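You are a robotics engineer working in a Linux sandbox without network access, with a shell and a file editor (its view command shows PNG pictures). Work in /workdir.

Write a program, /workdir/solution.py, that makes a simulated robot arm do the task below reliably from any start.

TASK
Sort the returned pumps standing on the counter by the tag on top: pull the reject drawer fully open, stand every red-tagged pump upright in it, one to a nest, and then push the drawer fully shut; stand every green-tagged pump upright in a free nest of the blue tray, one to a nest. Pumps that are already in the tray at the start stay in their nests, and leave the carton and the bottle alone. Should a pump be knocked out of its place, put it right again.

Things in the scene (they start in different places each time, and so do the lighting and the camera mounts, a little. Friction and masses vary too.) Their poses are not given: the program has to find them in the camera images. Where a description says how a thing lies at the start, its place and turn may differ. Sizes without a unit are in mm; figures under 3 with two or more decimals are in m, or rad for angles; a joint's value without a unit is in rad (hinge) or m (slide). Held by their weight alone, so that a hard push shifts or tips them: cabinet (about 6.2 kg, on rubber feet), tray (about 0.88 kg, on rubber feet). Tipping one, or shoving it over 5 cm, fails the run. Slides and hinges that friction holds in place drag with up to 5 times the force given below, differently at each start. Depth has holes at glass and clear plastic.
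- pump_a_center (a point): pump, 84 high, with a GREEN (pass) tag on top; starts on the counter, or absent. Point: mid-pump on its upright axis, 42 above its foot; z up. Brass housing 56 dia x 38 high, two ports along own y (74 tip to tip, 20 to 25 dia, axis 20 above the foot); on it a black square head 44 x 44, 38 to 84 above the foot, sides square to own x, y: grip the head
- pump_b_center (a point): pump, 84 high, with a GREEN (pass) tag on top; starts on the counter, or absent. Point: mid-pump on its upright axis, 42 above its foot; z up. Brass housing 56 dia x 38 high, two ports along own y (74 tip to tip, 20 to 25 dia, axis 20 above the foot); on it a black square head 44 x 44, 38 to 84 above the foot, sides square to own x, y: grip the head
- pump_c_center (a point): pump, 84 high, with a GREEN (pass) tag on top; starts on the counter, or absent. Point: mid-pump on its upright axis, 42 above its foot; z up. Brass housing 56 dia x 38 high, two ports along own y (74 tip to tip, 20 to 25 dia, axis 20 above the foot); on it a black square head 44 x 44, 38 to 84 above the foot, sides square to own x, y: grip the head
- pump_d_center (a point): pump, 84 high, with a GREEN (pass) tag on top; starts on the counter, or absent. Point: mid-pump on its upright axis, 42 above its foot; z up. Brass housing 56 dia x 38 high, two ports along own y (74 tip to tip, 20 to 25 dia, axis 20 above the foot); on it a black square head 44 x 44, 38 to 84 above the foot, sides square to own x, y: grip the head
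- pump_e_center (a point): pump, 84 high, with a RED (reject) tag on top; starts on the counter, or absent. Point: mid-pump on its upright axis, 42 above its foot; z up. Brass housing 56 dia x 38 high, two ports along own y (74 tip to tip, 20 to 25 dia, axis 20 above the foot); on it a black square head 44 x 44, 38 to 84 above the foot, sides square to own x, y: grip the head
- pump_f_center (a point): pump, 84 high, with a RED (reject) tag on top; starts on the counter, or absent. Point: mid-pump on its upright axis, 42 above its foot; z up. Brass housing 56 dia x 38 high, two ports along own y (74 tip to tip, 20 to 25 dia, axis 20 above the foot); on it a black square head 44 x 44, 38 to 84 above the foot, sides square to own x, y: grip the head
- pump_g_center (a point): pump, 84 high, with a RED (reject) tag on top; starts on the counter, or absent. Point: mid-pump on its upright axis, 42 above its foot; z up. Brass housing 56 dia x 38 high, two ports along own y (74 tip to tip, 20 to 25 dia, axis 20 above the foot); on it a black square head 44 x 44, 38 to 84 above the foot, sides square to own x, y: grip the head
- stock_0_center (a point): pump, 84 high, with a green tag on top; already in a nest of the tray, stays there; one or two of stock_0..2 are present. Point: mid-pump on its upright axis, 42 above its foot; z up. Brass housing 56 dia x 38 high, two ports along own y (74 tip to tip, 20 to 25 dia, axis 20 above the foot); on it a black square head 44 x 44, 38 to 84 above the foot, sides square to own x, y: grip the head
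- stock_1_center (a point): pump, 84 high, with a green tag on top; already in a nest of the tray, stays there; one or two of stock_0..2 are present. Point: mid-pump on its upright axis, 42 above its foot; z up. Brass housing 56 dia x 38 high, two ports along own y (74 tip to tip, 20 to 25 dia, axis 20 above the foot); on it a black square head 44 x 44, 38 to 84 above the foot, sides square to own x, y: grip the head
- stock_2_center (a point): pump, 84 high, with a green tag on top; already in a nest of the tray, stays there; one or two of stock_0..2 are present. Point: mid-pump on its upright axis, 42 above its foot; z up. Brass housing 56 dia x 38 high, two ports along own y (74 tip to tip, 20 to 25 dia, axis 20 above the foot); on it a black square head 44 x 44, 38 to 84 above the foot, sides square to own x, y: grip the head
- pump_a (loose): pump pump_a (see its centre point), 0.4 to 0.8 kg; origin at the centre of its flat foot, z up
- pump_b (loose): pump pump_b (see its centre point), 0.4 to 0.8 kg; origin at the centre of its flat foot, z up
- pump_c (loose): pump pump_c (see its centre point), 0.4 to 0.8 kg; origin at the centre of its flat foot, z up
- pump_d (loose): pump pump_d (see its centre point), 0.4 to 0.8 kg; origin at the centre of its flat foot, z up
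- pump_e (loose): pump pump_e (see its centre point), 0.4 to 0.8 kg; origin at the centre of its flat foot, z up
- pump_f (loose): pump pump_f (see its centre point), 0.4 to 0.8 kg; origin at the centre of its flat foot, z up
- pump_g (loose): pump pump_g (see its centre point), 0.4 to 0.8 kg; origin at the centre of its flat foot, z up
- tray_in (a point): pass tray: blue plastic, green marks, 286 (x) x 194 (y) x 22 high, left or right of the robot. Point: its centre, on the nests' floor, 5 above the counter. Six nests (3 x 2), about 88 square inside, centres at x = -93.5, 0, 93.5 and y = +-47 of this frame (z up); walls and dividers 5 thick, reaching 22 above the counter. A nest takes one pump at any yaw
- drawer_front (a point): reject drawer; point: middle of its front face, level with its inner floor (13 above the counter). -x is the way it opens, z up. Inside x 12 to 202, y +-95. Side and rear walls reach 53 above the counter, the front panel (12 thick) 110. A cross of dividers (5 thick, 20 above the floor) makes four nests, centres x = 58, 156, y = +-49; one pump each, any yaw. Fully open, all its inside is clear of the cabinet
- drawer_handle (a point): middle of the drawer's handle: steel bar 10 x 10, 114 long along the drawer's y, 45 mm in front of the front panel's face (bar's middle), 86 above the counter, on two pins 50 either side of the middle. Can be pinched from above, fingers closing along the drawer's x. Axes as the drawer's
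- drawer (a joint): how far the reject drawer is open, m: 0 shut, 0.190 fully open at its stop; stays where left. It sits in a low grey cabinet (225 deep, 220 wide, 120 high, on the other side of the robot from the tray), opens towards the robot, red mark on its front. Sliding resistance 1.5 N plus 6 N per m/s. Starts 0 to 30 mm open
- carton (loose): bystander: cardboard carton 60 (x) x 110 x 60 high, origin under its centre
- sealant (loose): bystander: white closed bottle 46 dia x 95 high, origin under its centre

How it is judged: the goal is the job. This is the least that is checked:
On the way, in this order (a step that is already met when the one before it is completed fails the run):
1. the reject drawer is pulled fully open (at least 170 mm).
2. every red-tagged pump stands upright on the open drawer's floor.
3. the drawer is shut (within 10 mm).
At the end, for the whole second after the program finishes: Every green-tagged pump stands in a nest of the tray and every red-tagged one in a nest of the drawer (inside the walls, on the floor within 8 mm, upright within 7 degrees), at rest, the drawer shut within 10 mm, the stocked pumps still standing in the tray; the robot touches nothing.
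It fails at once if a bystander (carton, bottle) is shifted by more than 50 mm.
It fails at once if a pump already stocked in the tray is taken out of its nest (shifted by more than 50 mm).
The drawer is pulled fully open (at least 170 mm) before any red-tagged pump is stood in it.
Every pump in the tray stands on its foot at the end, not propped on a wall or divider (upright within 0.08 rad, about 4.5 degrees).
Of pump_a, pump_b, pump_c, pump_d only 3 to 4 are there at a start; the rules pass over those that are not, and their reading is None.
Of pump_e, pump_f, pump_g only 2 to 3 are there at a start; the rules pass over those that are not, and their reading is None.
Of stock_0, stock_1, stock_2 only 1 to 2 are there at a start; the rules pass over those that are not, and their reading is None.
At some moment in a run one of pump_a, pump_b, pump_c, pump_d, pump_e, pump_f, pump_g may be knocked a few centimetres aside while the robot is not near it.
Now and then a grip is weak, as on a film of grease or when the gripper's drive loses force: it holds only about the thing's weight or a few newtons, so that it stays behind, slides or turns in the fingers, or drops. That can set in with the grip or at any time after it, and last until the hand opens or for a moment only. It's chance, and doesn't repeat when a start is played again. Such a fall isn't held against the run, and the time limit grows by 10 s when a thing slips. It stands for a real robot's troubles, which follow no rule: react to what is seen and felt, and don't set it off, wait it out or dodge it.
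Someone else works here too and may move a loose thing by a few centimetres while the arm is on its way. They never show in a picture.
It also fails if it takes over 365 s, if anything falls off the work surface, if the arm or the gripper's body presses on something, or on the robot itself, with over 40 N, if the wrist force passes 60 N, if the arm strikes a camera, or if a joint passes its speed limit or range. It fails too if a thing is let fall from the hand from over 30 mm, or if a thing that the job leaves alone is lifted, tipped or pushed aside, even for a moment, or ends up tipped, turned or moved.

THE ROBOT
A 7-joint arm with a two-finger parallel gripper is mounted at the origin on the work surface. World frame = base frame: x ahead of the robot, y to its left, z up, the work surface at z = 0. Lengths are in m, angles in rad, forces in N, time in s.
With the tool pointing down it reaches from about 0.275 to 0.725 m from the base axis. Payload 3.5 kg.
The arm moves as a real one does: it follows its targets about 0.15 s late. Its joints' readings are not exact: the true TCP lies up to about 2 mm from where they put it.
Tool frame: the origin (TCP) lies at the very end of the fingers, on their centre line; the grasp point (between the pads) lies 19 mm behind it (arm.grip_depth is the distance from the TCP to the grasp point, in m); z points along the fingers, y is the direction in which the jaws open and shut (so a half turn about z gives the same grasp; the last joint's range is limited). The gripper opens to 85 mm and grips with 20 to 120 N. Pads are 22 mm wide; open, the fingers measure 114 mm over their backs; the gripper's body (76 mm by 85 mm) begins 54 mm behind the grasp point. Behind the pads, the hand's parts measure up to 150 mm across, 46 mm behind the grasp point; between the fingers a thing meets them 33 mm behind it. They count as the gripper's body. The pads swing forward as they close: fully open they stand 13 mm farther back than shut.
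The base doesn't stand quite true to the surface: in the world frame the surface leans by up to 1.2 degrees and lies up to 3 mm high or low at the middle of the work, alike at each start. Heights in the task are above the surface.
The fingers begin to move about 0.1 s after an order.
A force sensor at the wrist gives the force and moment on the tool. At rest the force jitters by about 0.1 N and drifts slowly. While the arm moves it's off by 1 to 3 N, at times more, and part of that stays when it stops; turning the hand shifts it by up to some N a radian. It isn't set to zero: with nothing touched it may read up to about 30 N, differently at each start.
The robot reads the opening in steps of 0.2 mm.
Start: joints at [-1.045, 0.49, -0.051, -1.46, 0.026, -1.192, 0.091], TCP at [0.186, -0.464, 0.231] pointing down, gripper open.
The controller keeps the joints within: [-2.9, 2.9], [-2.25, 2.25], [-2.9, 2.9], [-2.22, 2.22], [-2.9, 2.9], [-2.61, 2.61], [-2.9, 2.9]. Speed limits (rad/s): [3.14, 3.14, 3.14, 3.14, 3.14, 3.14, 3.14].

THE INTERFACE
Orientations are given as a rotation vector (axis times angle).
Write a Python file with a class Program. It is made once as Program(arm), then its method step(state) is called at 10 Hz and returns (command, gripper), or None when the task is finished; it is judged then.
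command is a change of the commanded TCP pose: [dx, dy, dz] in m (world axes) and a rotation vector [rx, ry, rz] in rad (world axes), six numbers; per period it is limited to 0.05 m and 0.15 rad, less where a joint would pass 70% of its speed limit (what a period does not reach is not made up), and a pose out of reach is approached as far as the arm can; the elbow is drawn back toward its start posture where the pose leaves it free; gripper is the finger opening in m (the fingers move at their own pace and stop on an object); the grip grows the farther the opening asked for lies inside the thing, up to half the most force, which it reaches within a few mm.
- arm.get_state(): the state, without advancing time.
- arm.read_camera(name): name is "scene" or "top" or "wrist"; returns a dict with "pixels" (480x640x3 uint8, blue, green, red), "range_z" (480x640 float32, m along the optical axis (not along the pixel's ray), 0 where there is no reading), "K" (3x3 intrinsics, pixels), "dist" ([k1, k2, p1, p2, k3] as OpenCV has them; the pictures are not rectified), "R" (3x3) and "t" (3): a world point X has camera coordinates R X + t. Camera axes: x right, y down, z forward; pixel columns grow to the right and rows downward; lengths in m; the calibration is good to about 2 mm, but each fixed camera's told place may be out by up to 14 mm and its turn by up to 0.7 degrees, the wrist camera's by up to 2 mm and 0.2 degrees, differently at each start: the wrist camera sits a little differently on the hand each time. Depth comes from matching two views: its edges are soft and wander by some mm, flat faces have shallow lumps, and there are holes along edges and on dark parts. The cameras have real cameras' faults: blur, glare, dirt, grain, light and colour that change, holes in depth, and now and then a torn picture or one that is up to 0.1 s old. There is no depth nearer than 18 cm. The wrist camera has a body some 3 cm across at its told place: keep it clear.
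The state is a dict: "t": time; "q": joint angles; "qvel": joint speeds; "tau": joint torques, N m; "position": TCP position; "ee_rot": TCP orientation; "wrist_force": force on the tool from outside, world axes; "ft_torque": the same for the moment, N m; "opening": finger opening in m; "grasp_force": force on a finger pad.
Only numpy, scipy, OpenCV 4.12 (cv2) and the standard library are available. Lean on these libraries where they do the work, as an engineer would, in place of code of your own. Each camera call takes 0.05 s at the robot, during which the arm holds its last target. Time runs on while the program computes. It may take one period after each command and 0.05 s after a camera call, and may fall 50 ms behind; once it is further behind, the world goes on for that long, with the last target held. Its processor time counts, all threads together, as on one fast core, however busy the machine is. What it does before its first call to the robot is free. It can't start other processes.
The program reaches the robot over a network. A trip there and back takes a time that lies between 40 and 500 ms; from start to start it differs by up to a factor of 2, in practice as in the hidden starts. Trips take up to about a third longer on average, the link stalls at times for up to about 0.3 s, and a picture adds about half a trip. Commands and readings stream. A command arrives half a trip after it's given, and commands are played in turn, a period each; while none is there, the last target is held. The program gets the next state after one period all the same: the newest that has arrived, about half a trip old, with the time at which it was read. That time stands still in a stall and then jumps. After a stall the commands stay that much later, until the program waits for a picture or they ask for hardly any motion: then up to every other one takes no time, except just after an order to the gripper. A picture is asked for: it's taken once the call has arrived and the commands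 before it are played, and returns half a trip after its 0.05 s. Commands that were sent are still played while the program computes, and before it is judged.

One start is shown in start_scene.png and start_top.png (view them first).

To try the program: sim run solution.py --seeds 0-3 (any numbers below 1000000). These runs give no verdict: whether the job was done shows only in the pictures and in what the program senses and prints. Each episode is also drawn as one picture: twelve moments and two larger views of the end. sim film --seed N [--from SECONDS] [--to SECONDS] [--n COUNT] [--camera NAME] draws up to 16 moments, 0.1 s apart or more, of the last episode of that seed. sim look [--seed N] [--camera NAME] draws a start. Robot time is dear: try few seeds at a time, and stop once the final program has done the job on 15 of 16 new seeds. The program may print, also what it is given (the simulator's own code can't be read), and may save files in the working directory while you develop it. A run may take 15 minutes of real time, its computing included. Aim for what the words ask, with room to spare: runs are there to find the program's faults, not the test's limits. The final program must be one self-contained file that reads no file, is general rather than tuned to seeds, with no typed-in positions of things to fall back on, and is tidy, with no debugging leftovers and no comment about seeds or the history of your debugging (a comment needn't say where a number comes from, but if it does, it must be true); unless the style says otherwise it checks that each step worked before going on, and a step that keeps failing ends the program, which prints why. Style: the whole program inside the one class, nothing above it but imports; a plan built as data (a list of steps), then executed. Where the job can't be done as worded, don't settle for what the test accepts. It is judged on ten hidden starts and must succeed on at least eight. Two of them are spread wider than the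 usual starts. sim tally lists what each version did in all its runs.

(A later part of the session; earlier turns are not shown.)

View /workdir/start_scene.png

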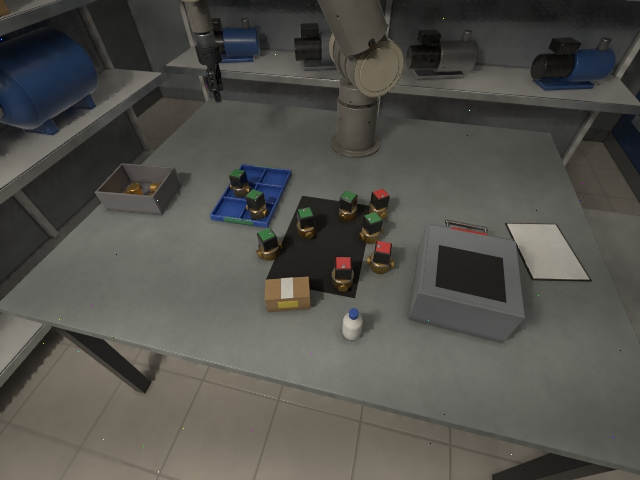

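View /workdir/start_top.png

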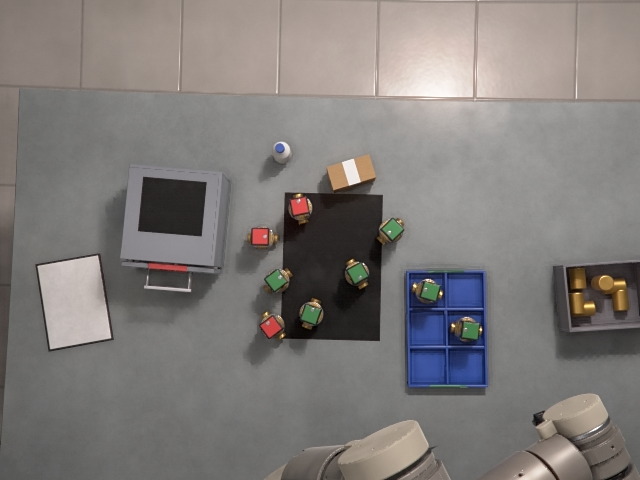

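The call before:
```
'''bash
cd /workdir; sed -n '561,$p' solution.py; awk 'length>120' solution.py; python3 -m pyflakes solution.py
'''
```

```text
                # Leave the way free for the slanted hand that will stand it up.
                slanted = self.orientation(np.r_[np.cross(self.UP, axis)[:2] * np.pi / 4,
                                                 np.arctan2(-axis[1], -axis[0])])
                score += min(self.hand_room(top, slanted, self.OPEN, obstacles), 0.02)
                score -= self.awkwardness(top, self.angles_of(slanted, top))
            options.append(SimpleNamespace(position=position, angles=angles, pump=pump, score=score))
        return max(options, key=lambda option: option.score)

    def resting_height(self, axes):
        """How high the middle of a pump's top is when the pump, turned so, touches the ground."""
        x, y, z = axes.inv().apply(self.UP)
        head = self.HEAD / 2 * (abs(x) + abs(y)) + max(0.0, 0.046 * z)
        housing = 0.028 * np.hypot(x, y) + max(0.046 * z, self.PUMP_HEIGHT * z)
        ports = self.PUMP_RADIUS * abs(y) + 0.011 * np.hypot(x, z) + 0.064 * z
        return max(head, housing, ports)

    def carry_route(self, position, angles, foot):
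        """Waypoints up, across and to above `position`, around tall things rather than over them."""
        size = int(0.05 / self.CELL) * 2 + 1
        tall = cv2.dilate(self.heights, cv2.getStructuringElement(cv2.MORPH_ELLIPSE, (size, size)))
        start, goal = self.position[:2], position[:2]
        shifts = np.array(list(itertools.product(np.arange(-4, 5) * 0.05, repeat=2)))
        vias = (start + goal) / 2 + shifts
        share = np.linspace(0.0, 1.0, 30)[:, None, None]
        paths = np.concatenate([start + share * (vias - start), vias + share * (goal - vias)])
        below = tall[self.cell_of(paths)]
        strides = np.linalg.norm(np.diff(paths, axis=0), axis=2)
        radius = np.linalg.norm(paths[25:35], axis=2)
        cost = (strides * (1.0 + 4.0 * (below[1:] > 0.05))).sum(axis=0) + 0.1 * shifts.any(axis=1)
        cost += 10.0 * (shifts.any(axis=1) & ((radius < self.REACH[0]) | (radius > self.REACH[1])).any(axis=0))
        best = np.argmin(cost)
        height = position[2] - foot[2] + max(0.11, below[:, best].max() + 0.03)
        route = [(np.r_[start, height], self.angles)]
        if shifts[best].any():
            route.append((np.r_[vias[best], height], (self.angles + angles) / 2))
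        return route + [(np.r_[goal, height], angles)]

    def is_far(self, position):
        """Whether a hand that points straight down can hardly get to a place."""
        return np.linalg.norm(position + self.WRIST_TO_TCP * self.UP - self.SHOULDER) > self.STRETCH[1]

    def awkwardness(self, position, angles):
        """A penalty, in metres of room, for a twisted or leaning hand and a stretched or folded arm."""
        fingers = self.orientation(angles).apply(self.UP)
        above = np.r_[(position - self.STANDOFF * fingers)[:2], self.TRAVEL_Z]
        stretch = np.linalg.norm([position, above] - self.WRIST_TO_TCP * fingers - self.SHOULDER, axis=1)
        strain = abs(stretch - np.clip(stretch, *self.STRETCH)).max()
        twist = abs(angles[2] - np.arctan2(position[1], position[0]))
        return (0.3 * strain + 10.0 * max(strain - 0.012, 0.0) + 0.001 * twist + 1.0 * (twist > 2.3)
                + 0.005 * (angles[0] ** 2 + angles[1] ** 2))

    def obstacles_around(self, pump):
        """All that stands around a pump; for a fallen one also the ground and the tray's walls under it."""
        if not self.is_fallen(pump):
            points = self.obstacles(pump.top, 0.18, above=0.012)
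            return points[~self.within_pump(pump, points)]
        points = self.obstacles(pump.top, 0.25)
        own = self.pump_distance((points - pump.top) @ pump.axes.as_matrix() + self.PUMP_HEIGHT * self.UP) < 0.008
        points[own, 2] = 0.0
        points = points[(points[:, 2] > 0.012) | (np.linalg.norm(points - pump.top, axis=1) < 0.08)]
        walls = np.concatenate([np.linspace(line[:2], line[2:], 60) for line in self.TRAY_WALLS])
        return np.r_[points, np.c_[self.to_counter(self.tray, walls), np.full(len(walls), self.TRAY_HEIGHT)]]

    def hand_room(self, position, hand, width, obstacles):
        """Least distance from the hand, and the way it comes in by, to the obstacle points."""
        if not len(obstacles):
            return np.inf
        points = hand.inv().apply(obstacles - position)
        # Each part is a box (middle x, half x, half y, front z) that runs back along the tool.
        parts = [(0.0, 0.012, width / 2 + 0.015, -0.002), (0.0, 0.015, width / 2 + 0.023, -0.030),
                 (0.0, 0.020, width / 2 + 0.033, -0.046), (0.0, 0.020, 0.075, -0.075),
                 (0.0, 0.038, 0.043, -0.073), (self.CAMERA[0], 0.025, 0.04, self.CAMERA[2] + 0.025),
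                 (0.0, 0.06, 0.06, -0.16)]
        room = np.inf
        for middle, half_x, half_y, front in parts:
            out = np.c_[abs(points[:, 0] - middle) - half_x, abs(points[:, 1]) - half_y, points[:, 2] - front]
            room = min(room, self.box_distance(out).min())
        return room

    def within_pump(self, pump, points):
        local = (points - pump.top) @ pump.axes.as_matrix()
        return ((np.linalg.norm(local[..., :2], axis=-1) < self.PUMP_RADIUS + 0.007)
                & (local[..., 2] < 0.008) & (local[..., 2] > -self.PUMP_HEIGHT - 0.008))

    # ------------------------------------------------------------------ handling the drawer

    def pull_drawer(self):
        """Takes the handle between the fingers and pulls until the drawer's stop is felt."""
        start, end = self.handle_point(self.drawer_out), self.handle_point(self.DRAWER_TRAVEL)
        self.width = 0.032
        yield from self.go_to_handle(start, end, self.cabinet[2] + np.copysign(np.pi / 2, start[1]))
        zero = self.force()
        yield from self.set_width(self.HANDLE_BAR - 0.004)
        if abs(self.state["opening"] - self.HANDLE_BAR) > 0.003:
            raise self.Trouble("the fingers missed the handle")
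        # With a little play the rails guide the drawer, and the stiff arm cannot strain against them.
        self.width = self.HANDLE_BAR + 0.001
        yield from self.slide_to_stop(end, zero)
        self.drawer_out = self.DRAWER_TRAVEL
        yield from self.set_width(0.030)
        yield from self.withdraw()

    def push_drawer(self):
        """Pushes the handle with the edges of both pads until the drawer is felt to be shut."""
        touch = (self.HANDLE_BAR + self.PAD) / 2
        start, end = self.handle_point(self.drawer_out + touch + 0.012), self.handle_point(touch)
        self.width = 0.05
        yield from self.go_to_handle(start, end, self.cabinet[2])
        self.pumps = [pump for pump in self.pumps if not (pump.colour == "red" and self.is_seated(pump))]
        yield from self.slide_to_stop(end, self.force())
        self.drawer_out = 0.0
        yield from self.glide(self.handle_point(touch + 0.012), speed=0.1)
        yield from self.withdraw()

    def handle_point(self, out):
        """The TCP's place with the fingertips just below the bar of a drawer that is `out` far open."""
        return np.r_[self.to_counter(self.cabinet, (self.HANDLE_X - out, 0.0)), self.HANDLE_Z - 0.014]

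    def go_to_handle(self, start, end, yaw):
        """Comes down to `start`, leaning as suits the whole stroke, if the handle is still where it was."""
        leans = [np.array([lean * np.sin(yaw), -lean * np.cos(yaw), yaw]) for lean in (0.0, self.OUTWARD, -self.OUTWARD)]
        angles = min(leans, key=lambda angles: self.awkwardness(start, angles) + self.awkwardness(end, angles))
        yield from self.glide(start + 0.07 * self.UP, angles)
        yield from self.settle()
        points = self.wall_points(self.take_view("wrist"), self.drawer_pose(), self.HANDLE_LINES,
                                  self.HANDLE_Z, self.HANDLE_Z + 0.008)
        seen, share = self.fit_lines(points, self.HANDLE_LINES, self.drawer_pose())
        shift = self.to_counter(seen, (self.HANDLE_X, 0.0)) - self.handle_point(self.drawer_out)[:2]
        if share > 0.6 and np.linalg.norm(shift) > 0.007:
            raise self.Trouble("the handle is no longer where it was seen")
        yield from self.glide(start, speed=0.1, limit=15.0)
        yield from self.settle(limit=15.0)

    def slide_to_stop(self, end, zero):
        """Moves the drawer to just short of `end`, then on until the force rises above the drawer's drag."""
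        way = (end - self.position) / np.linalg.norm(end - self.position)
        yield from self.glide(end - 0.005 * way, speed=0.07, limit=25.0, zero=zero)
        yield from self.creep(way, 0.016, 5.0, limit=25.0)

    # ------------------------------------------------------------------ motion

    def orientation(self, angles):
        return Rotation.from_rotvec((angles[0], angles[1], 0.0)) * Rotation.from_euler("ZX", (angles[2], np.pi))

    def angles_of(self, hand, position):
        """(tilt x, tilt y, yaw), with the yaw within half a turn of the arm's own bearing."""
        tilt = Rotation.align_vectors([hand.apply(self.UP)], [-self.UP])[0]
        x_axis = (tilt.inv() * hand).apply((1.0, 0.0, 0.0))
        bearing = np.arctan2(position[1], position[0])
        twist = (np.arctan2(x_axis[1], x_axis[0]) - bearing + np.pi) % (2 * np.pi) - np.pi
        return np.r_[tilt.as_rotvec()[:2], bearing + twist]

    def measured_pose(self):
        position = self.level.inv().apply(self.state["position"] - self.origin)
        return position, self.angles_of(self.level.inv() * Rotation.from_rotvec(self.state["ee_rot"]), position)

    def force(self):
        return self.level.inv().apply(self.state["wrist_force"])

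    def command(self, position, angles):
        """The command that takes the commanded pose to the given one."""
        turn = (self.orientation(angles) * self.orientation(self.angles).inv()).as_rotvec()
        change = self.level.apply([position - self.position, turn]).ravel()
        self.position, self.angles = np.array(position), np.array(angles)
        return change

    def wait(self, seconds):
        for _ in range(round(seconds / self.PERIOD)):
            yield np.zeros(6)

    def watch(self, limit, zero, holding):
        """Raises if the pump is lost, or if the force is `limit` off `zero`, after easing it."""
        if holding and self.state["opening"] < self.HEAD - 0.006:
            raise self.Trouble("the pump slipped out of the fingers")
        if limit and np.linalg.norm(self.force() - zero) > limit:
            push = np.linalg.norm(self.force() - zero)
            yield from self.give_way()
            raise self.Blocked(f"the hand met {push:.0f} N")

    def give_way(self):
        """Takes the target to where the hand is, so that the arm stops pressing, and waits for that."""
        position, angles = self.measured_pose()
        start, start_angles = self.position, self.angles
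        periods = int(max(np.linalg.norm(position - start) / 0.03, np.linalg.norm(angles - start_angles) / 0.05)) + 1
        for share in np.arange(1, periods + 1) / periods:
            yield self.command(start + share * (position - start), start_angles + share * (angles - start_angles))
        yield from self.wait(0.8)

    def glide(self, position, angles=None, speed=0.4, limit=None, zero=None, holding=False):
        """A straight move that starts and stops smoothly; `speed` is its peak speed."""
        start, start_angles = self.position, self.angles
        angles = start_angles if angles is None else angles
        zero = self.force() if zero is None else zero
        distance, turn = np.linalg.norm(position - start), np.linalg.norm(angles - start_angles)
        duration = max(1.5 * distance / speed, np.sqrt(6 * distance / 1.0), 1.5 * turn / 1.2, np.sqrt(turn))
        for share in np.linspace(0.0, 1.0, int(duration / self.PERIOD) + 2)[1:]:
            yield from self.watch(limit, zero, holding)
            share = share * share * (3 - 2 * share)
            yield self.command(start + share * (position - start), start_angles + share * (angles - start_angles))

    def settle(self, limit=None, zero=None, holding=False):
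        """Waits until the arm is at its target. With nothing near (no `limit`), makes up for any shortfall."""
        position, angles = self.position, self.angles
        zero = self.force() if zero is None else zero
        for attempt in range(3):
            trail = []
            while len(trail) < 40 and not (len(trail) > 12 and np.linalg.norm(trail[-1] - trail[-7]) < 0.0003):
                yield np.zeros(6)
                yield from self.watch(limit, zero, holding)
                at, at_angles = self.measured_pose()
                miss, turn = np.linalg.norm(at - position), np.linalg.norm(at_angles - angles)
                trail.append(at)
                if miss < 0.0012 and turn < 0.01 and len(trail) > 1 and np.linalg.norm(at - trail[-2]) < 0.0006:
                    return
            if limit:
                if miss < 0.005 and turn < 0.05:
                    return
                yield from self.give_way()
                raise self.Blocked("something holds the hand off its course")
            self.position, self.angles = at, at_angles
            if attempt < 2:
                yield from self.glide(position, angles, speed=0.1, holding=holding)
        if miss > 0.003 or turn > 0.03:
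            raise self.Trouble(f"the arm stays {miss * 1000:.0f} mm short of its target")

    def creep(self, way, reach, touch, limit=None, holding=False):
        """Feels its way along `way`, at most `reach` far, until `touch` newtons resist."""
        zero = self.force()
        stride = 0.0004
        for count in range(round(reach / stride) + 6):
            yield from self.watch(limit, zero, holding)
            if (zero - self.force()) @ way > touch:
                yield self.command(self.position - way * min(count, 4) * stride, self.angles)
                return
            yield self.command(self.position + way * stride * (count * stride < reach), self.angles)

    def travel(self, position, yaw):
        """Moves the empty hand, pointing down, to a place above all things and within reach."""
        radius = np.linalg.norm(position[:2])
        position = np.r_[position[:2] * np.clip(radius, *self.REACH) / radius, position[2]]
        angles = np.array([0.0, 0.0, yaw])
        middle = (position + self.position) / 2
        if np.linalg.norm(middle[:2]) < self.REACH[0]:
            middle[:2] *= (self.REACH[0] + 0.05) / np.linalg.norm(middle[:2])
            yield from self.glide(middle, (angles + self.angles) / 2)
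        yield from self.glide(position, angles)
        yield from self.settle()

    def withdraw(self):
        """Draws the hand back along the fingers, then up to the travelling height."""
        if np.linalg.norm(self.angles[:2]) > 0.1:
            yield from self.glide(self.position - 0.05 * self.orientation(self.angles).apply(self.UP), speed=0.15)
        if self.position[2] < self.TRAVEL_Z - 0.01:
< truncated lines 254-339 >
...)
        return np.linalg.norm(local - np.clip(local, lines[:, :2], lines[:, 2:]), axis=2).min(axis=1)

    def share_on(self, points, lines, pose):
        return np.sum(self.line_distance(points, lines, pose) < 0.005) / max(len(points), 1)

    def fit_lines(self, points, lines, guess):
        """The flat pose near `guess` that lays the lines on the points, and the share of points that fit."""
        if len(points) < 50:
            return guess, 0.0
        starts = [guess + (dx, dy, 0.0) for dx, dy in itertools.product(np.arange(-4, 5) * 0.011, repeat=2)]
        pose = min(starts, key=lambda start: np.minimum(self.line_distance(points[::3], lines, start), 0.015).sum())
        for scale in (0.006, 0.003):
            pose = least_squares(lambda pose: self.line_distance(points, lines, pose), pose,
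                                 loss="cauchy", f_scale=scale, x_scale=(1, 1, 10), max_nfev=25).x
        return pose, self.share_on(points, lines, pose)

    def rough_layout(self, view):
        """Poses of the tray and the cabinet, and the place and colour of what may be heads; good to a few centimetres."""
        x, y, z = np.moveaxis(view.points, -1, 0)
        area = view.seen & (x > 0.1) & (np.hypot(x, y) < 1.1) & (z > -0.07)
        plane = self.fit_plane(view.points[area & (z < 0.07)][::20], (0.03, 0.015, 0.01))
        height = z - (plane[0] * x + plane[1] * y + plane[2])

        def box(mask, name):
            parts = self.blobs(self.morph(self.morph(mask, cv2.MORPH_CLOSE, 5), cv2.MORPH_OPEN, 9), 1000)
            if not parts:
                raise self.Trouble(f"the {name} is not seen")
            middle, size, angle = cv2.minAreaRect(view.points[parts[0] & mask][:, :2].astype(np.float32))
            return np.array(middle), np.radians(angle) + (size[1] > size[0]) * np.pi / 2

        low = area & (height < 0.04)
        usual, bluest = np.percentile(view.tint["blue"][low], (50, 99))
        middle, yaw = box(low & (view.tint["blue"] > usual + 0.4 * (bluest - usual)), "tray")
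        tray = np.r_[middle, (yaw + np.pi / 2) % np.pi - np.pi / 2]
        middle, yaw = box(area & (abs(height - self.CABINET_HEIGHT) < 0.017), "cabinet")
        away = np.arctan2(middle[1], middle[0]) / 2
        yaw = (yaw - away + np.pi / 4) % (np.pi / 2) - np.pi / 4 + away
        cabinet = np.r_[self.to_counter(np.r_[middle, yaw], (-self.CABINET_MIDDLE, 0.0)), yaw]
        along, across = np.moveaxis(self.to_local(cabinet, view.points[..., :2]), -1, 0)
        area &= (np.hypot(x, y) < 0.8) & ~((abs(across) < 0.125) & (along > -0.1) & (along < 0.26))
        tinted = np.maximum(view.tint["green"], view.tint["red"]) > 20
        heads = [(np.median(view.points[blob], axis=0), self.colour_of(view, blob))
                 for blob in self.blobs(area & (height < 0.11) & (height > np.where(tinted, 0.05, 0.07)), 70)
                 if np.ptp(view.points[blob][:, :2], axis=0).max() < 0.08]
        return tray, cabinet, heads

    @staticmethod
    def colour_of(view, mask):
        return next((name for name in ("green", "red") if np.median(view.tint[name][mask]) > 12), None)

    def level_frame(self, views):
        """Lays the counter frame on the counter as the wrist camera sees it."""
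        points = np.concatenate([view.points[abs(view.height) < 0.025][::50] for view in views])
        a, b, c = self.fit_plane(points, (0.012, 0.005, 0.003, 0.002, 0.002))
        tilt = Rotation.align_vectors([(-a, -b, 1.0)], [self.UP])[0]
        self.origin = self.origin + self.level.apply(c * self.UP)
        self.level = self.level * tilt
        self.position, self.angles = self.measured_pose()

    def wall_points(self, view, pose, lines, low, high):
        """A sample of what is seen near the lines between two heights, leaving out the known pumps."""
        points = view.points[(view.height > low) & (view.height < high)]
        for pump in self.pumps:
            points = points[~self.within_pump(pump, points)]
        corners, local = np.reshape(lines, (-1, 2)), self.to_local(pose, points[:, :2])
        points = points[((local > corners.min(axis=0) - 0.045) & (local < corners.max(axis=0) + 0.045)).all(axis=1)]
        return points[::len(points) // 600 + 1, :2]

    def tray_points(self, view):
        return self.wall_points(view, self.tray, self.TRAY_WALLS, 0.014, self.TRAY_HEIGHT + 0.004)

    def cabinet_points(self, view):
        """The edge of the cabinet's top, where it is neither hidden nor cut off by the picture."""
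        tops = self.blobs(abs(view.height - self.CABINET_HEIGHT) < 0.005, 5000)
        if not tops:
            return np.empty((0, 2))
        hidden = np.pad(self.morph(~view.seen, cv2.MORPH_OPEN, 11)[1:-1, 1:-1], 1, constant_values=True)
        edge = self.outline(tops[0])
        return view.points[edge][~self.morph(hidden, cv2.MORPH_DILATE, 15)[edge], :2]

    def fit_tray(self, view):
        pose, share = self.fit_lines(self.tray_points(view), self.TRAY_WALLS, self.tray)
        if share < 0.6:
            raise self.Trouble("the tray's walls are not made out")
        self.tray = pose

    def fit_cabinet(self, view):
        """The cabinet's pose from the edges of its top, and how far out the drawer's handle is."""
        pose, share = self.fit_lines(self.cabinet_points(view), self.CABINET_EDGES, self.cabinet)
        if share < 0.6:
            raise self.Trouble("the cabinet's edges are not made out")
        self.cabinet = pose

        def middle_of(name, height, low, high):
            x, y = self.to_local(pose, view.points[abs(view.height - height) < 0.004][:, :2]).T
            x = x[(abs(y) < 0.04) & (x > low) & (x < high)]
            if len(x) < 60:
                raise self.Trouble(f"the drawer's {name} is not seen")
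            return np.median(x)

        panel = middle_of("front", self.PANEL_HEIGHT, -self.DRAWER_TRAVEL - 0.01, 0.011)
        self.drawer_out = self.PANEL_X - panel
        bar = self.HANDLE_X - self.drawer_out
        self.drawer_out = self.HANDLE_X - middle_of("handle", self.HANDLE_Z + 0.004, bar - 0.012, bar + 0.012)

    def find_pumps(self, view):
        """Pumps whose top shows whole, found by its colour or, as glare can hide that, by its shape."""
        normals = np.cross(*(cv2.Sobel(view.points, -1, dx, 1 - dx, ksize=5) for dx in (0, 1)))
        level = normals[..., 2] ** 2 > 0.7 * np.einsum("ijk,ijk->ij", normals, normals)
        masks = [(view.height > 0.05) & (np.maximum(view.tint["green"], view.tint["red"]) > 15),
                 (view.height > 0.08) & (view.height < 0.102) & level]
        pumps = []
        for mask in masks:
            for blob in self.blobs(self.morph(mask & view.smooth, cv2.MORPH_OPEN, 3), 200):
                face = view.points[blob]
                known = any(np.linalg.norm(pump.top - face.mean(axis=0)) < 0.03 for pump in pumps)
                if np.ptp(face, axis=0).max() < 0.09 and not known:
                    pumps += self.fit_head(view, blob, face)
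        return pumps

    def fit_head(self, view, blob, tag):
        """Fits a square to the flat face around a tag; gives one pump, or none if it is no head."""
        middle = np.median(tag, axis=0)
        core = tag[np.linalg.norm(tag - middle, axis=1) < 0.016]
        if len(core) < 100:
            return []
        a, b, c = self.fit_plane(core, (0.02, 0.002, 0.001))
        face = Rotation.align_vectors([(-a, -b, 1.0)], [self.UP])[0]
        if self.lean(face) < np.radians(2.5):
            face = Rotation.identity()
        middle[2] = a * middle[0] + b * middle[1] + c
        column, row, wide, high = cv2.boundingRect(blob.astype(np.uint8))
        window = np.s_[max(row - 25, 0):row + high + 25, max(column - 25, 0):column + wide + 25]
        local = (view.points[window] - middle) @ face.as_matrix()
        flat = (abs(local[..., 2]) < 0.003) & (np.linalg.norm(local, axis=2) < 0.04)
        edge = local[self.outline(flat)][:, :2].astype(np.float32)

        def misfit(square):
            return (abs(self.to_local(square, edge)) - square[3:] / 2).max(axis=1)

        centre, size, angle = cv2.minAreaRect(edge)
        fit = least_squares(misfit, np.r_[centre, np.radians(angle), size], loss="cauchy", f_scale=0.001,
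                            x_scale=(1, 1, 50, 1, 1), max_nfev=20)
        if abs(fit.x[3:] - 0.040).max() > 0.005 or np.median(abs(fit.fun)) > 0.0012:
            return []
        colour = self.colour_of(view, blob)
        if colour is None and self.lean(face) > 0.0:
            return []       # more likely the side of a leaning head than a tag in glare
        return [SimpleNamespace(colour=colour, top=middle + face.apply(np.r_[fit.x[:2], 0.0]),
                                axes=face * Rotation.from_euler("z", fit.x[2]))]

    def find_fallen(self, view, colour):
        """Pumps that lie on their side: their shape is fitted around brass that no known pump explains."""
        mask = view.smooth & (view.height > 0.025) & (view.height < 0.11)
        mask &= np.linalg.norm(view.points[..., :2], axis=2) < 0.8
        for pump in self.pumps:
            mask[mask] = ~self.within_pump(pump, view.points[mask])
        points, fallen = view.points[mask], []
        for blob in self.blobs(self.morph(mask & (view.tint["brass"] > 0.2), cv2.MORPH_OPEN, 3), 250)[:4]:
            brass = np.median(view.points[blob], axis=0)
            near = points[np.linalg.norm(points - brass, axis=1) < 0.07]
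            if any(self.within_pump(pump, brass) for pump in fallen) or len(near) < 600:
                continue
            near = near[::len(near) // 250].astype(float)

            def misfit(pose):
                return self.pump_distance((near - pose[:3]) @ Rotation.from_rotvec(pose[3:]).as_matrix())

            starts = [Rotation.from_euler("ZYZ", (eighth * np.pi / 4, np.pi / 2, roll))
                      for eighth in range(8) for roll in np.arange(6) * np.pi / 6]
            starts = [np.r_[brass - 0.022 * self.UP - 0.02 * axes.apply(self.UP), axes.as_rotvec()] for axes in starts]
            starts.sort(key=lambda pose: np.minimum(abs(misfit(pose)), 0.012).sum())
            fit = min((least_squares(misfit, pose, loss="cauchy", f_scale=0.002, x_scale=(1, 1, 1, 30, 30, 30),
                                     max_nfev=30) for pose in starts[:10]), key=lambda fit: fit.cost)
            axes = Rotation.from_rotvec(fit.x[3:])
            on_head = ((near - fit.x[:3]) @ axes.apply(self.UP) > 0.045) & (abs(fit.fun) < 0.002)
            if np.mean(abs(fit.fun) < 0.002) > 0.7 and on_head.mean() > 0.15 and self.lean(axes) > self.FALLEN:
                fallen.append(SimpleNamespace(colour=colour, axes=axes,
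                                              top=fit.x[:3] + self.PUMP_HEIGHT * axes.apply(self.UP)))
        return fallen

    def pump_distance(self, points):
        """Signed distance of points, given in a pump's own frame, from its housing, ports and head."""
        x, y, z = points.T
        parts = ((np.hypot(x, y) - 0.028, abs(z - 0.019) - 0.019),
                 (np.hypot(x, z - 0.020) - 0.011, abs(y) - self.PUMP_RADIUS),
                 (abs(x) - self.HEAD / 2, abs(y) - self.HEAD / 2, abs(z - 0.061) - 0.023))
        return np.min([self.box_distance(np.array(part).T) for part in parts], axis=0)

    @staticmethod
    def box_distance(beyond):
        """Signed distance from a box, given how far each point lies beyond its faces along each axis."""
        return np.linalg.norm(np.maximum(beyond, 0.0), axis=1) + np.minimum(beyond.max(axis=1), 0.0)

    def tag_edge(self, view):
        """The picture row at which the held pump's head gives way to its tag; None if that is not seen.

        The edge is one of colour or, where glare has taken the colour, of brightness.
        """
        column, row = np.round(self.held.pixel).astype(int)
        window = np.s_[row - 16:row + 17, column - 40:column + 41]
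        for image, least in ((view.tint[self.held.colour], 3.0), (view.frame["pixels"].max(axis=2), 8.0)):
            profile = np.maximum(np.median(image[window], axis=1), 0.0)
            rise = ndimage.gaussian_filter1d(profile, 1.5, order=1, mode="nearest")
            if rise.max() > least:
                return row + np.average(np.arange(-16, 17), weights=np.maximum(rise - 0.7 * rise.max(), 0.0))
        return None

    # ------------------------------------------------------------------ memory of the scene

    def forget(self, pump):
        self.pumps = [other for other in self.pumps if other is not pump]

    def cell_of(self, points):
        index = ((points[..., :2] - self.MAP_CORNER) / self.CELL).astype(int)
        return tuple(np.moveaxis(np.clip(index, 0, np.subtract(self.MAP_SHAPE, 1)), -1, 0))

    def obstacles(self, point, radius, above=-1.0):
        near = (np.linalg.norm(self.cells - point[:2], axis=2) < radius) & (self.heights > above)
        return np.c_[self.cells[near], self.heights[near]]

    def remember(self, view):
        """Brings the height map and the list of pumps up to date with a wrist view."""
        points = view.points[::2, ::2][(view.smooth & (view.height < 0.25))[::2, ::2]]
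        fresh = np.full(self.MAP_SHAPE, -1.0, np.float32)
        np.maximum.at(fresh, self.cell_of(points), points[:, 2])
        self.heights = np.where(fresh > -1.0, fresh, self.heights)
        view.pumps = self.find_pumps(view)
        for pump in view.pumps:
            known = self.pump_near(pump.top, 0.05)
            if known and pump.colour is None:
                pump.colour = known.colour
        unseen = [pump for pump in self.pumps
                  if all(np.linalg.norm(pump.top - other.top) > 0.07 for other in view.pumps)]
        self.pumps = list(view.pumps)
        for pump in unseen:
            if self.sees_through(view, pump.top - 0.01 * pump.axes.apply(self.UP)):
                self.lost.append(pump.top)
            else:
                self.pumps.append(pump)

    def project(self, frame, point):
        """Column, row and depth at which a picture shows a point."""
        local = frame["R"] @ (self.level.apply(point) + self.origin) + frame["t"]
        if local[2] < np.linalg.norm(local[:2]) / 1.1:
            return np.array([-1.0, -1.0, local[2]])
        pixel = cv2.projectPoints(local[None], np.zeros(3), np.zeros(3), frame["K"], frame["dist"])[0]
        return np.r_[pixel.ravel(), local[2]]

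    def sees_through(self, view, point):
        """Whether a view shows empty space at a point."""
        column, row, depth = self.project(view.frame, point)
        rows, columns = view.depth.shape
        return 0 <= row < rows and 0 <= column < columns and view.depth[int(row), int(column)] > depth + 0.01
        leans = [np.array([lean * np.sin(yaw), -lean * np.cos(yaw), yaw]) for lean in (0.0, self.OUTWARD, -self.OUTWARD)]
        """Poses of the tray and the cabinet, and the place and colour of what may be heads; good to a few centimetres."""
```

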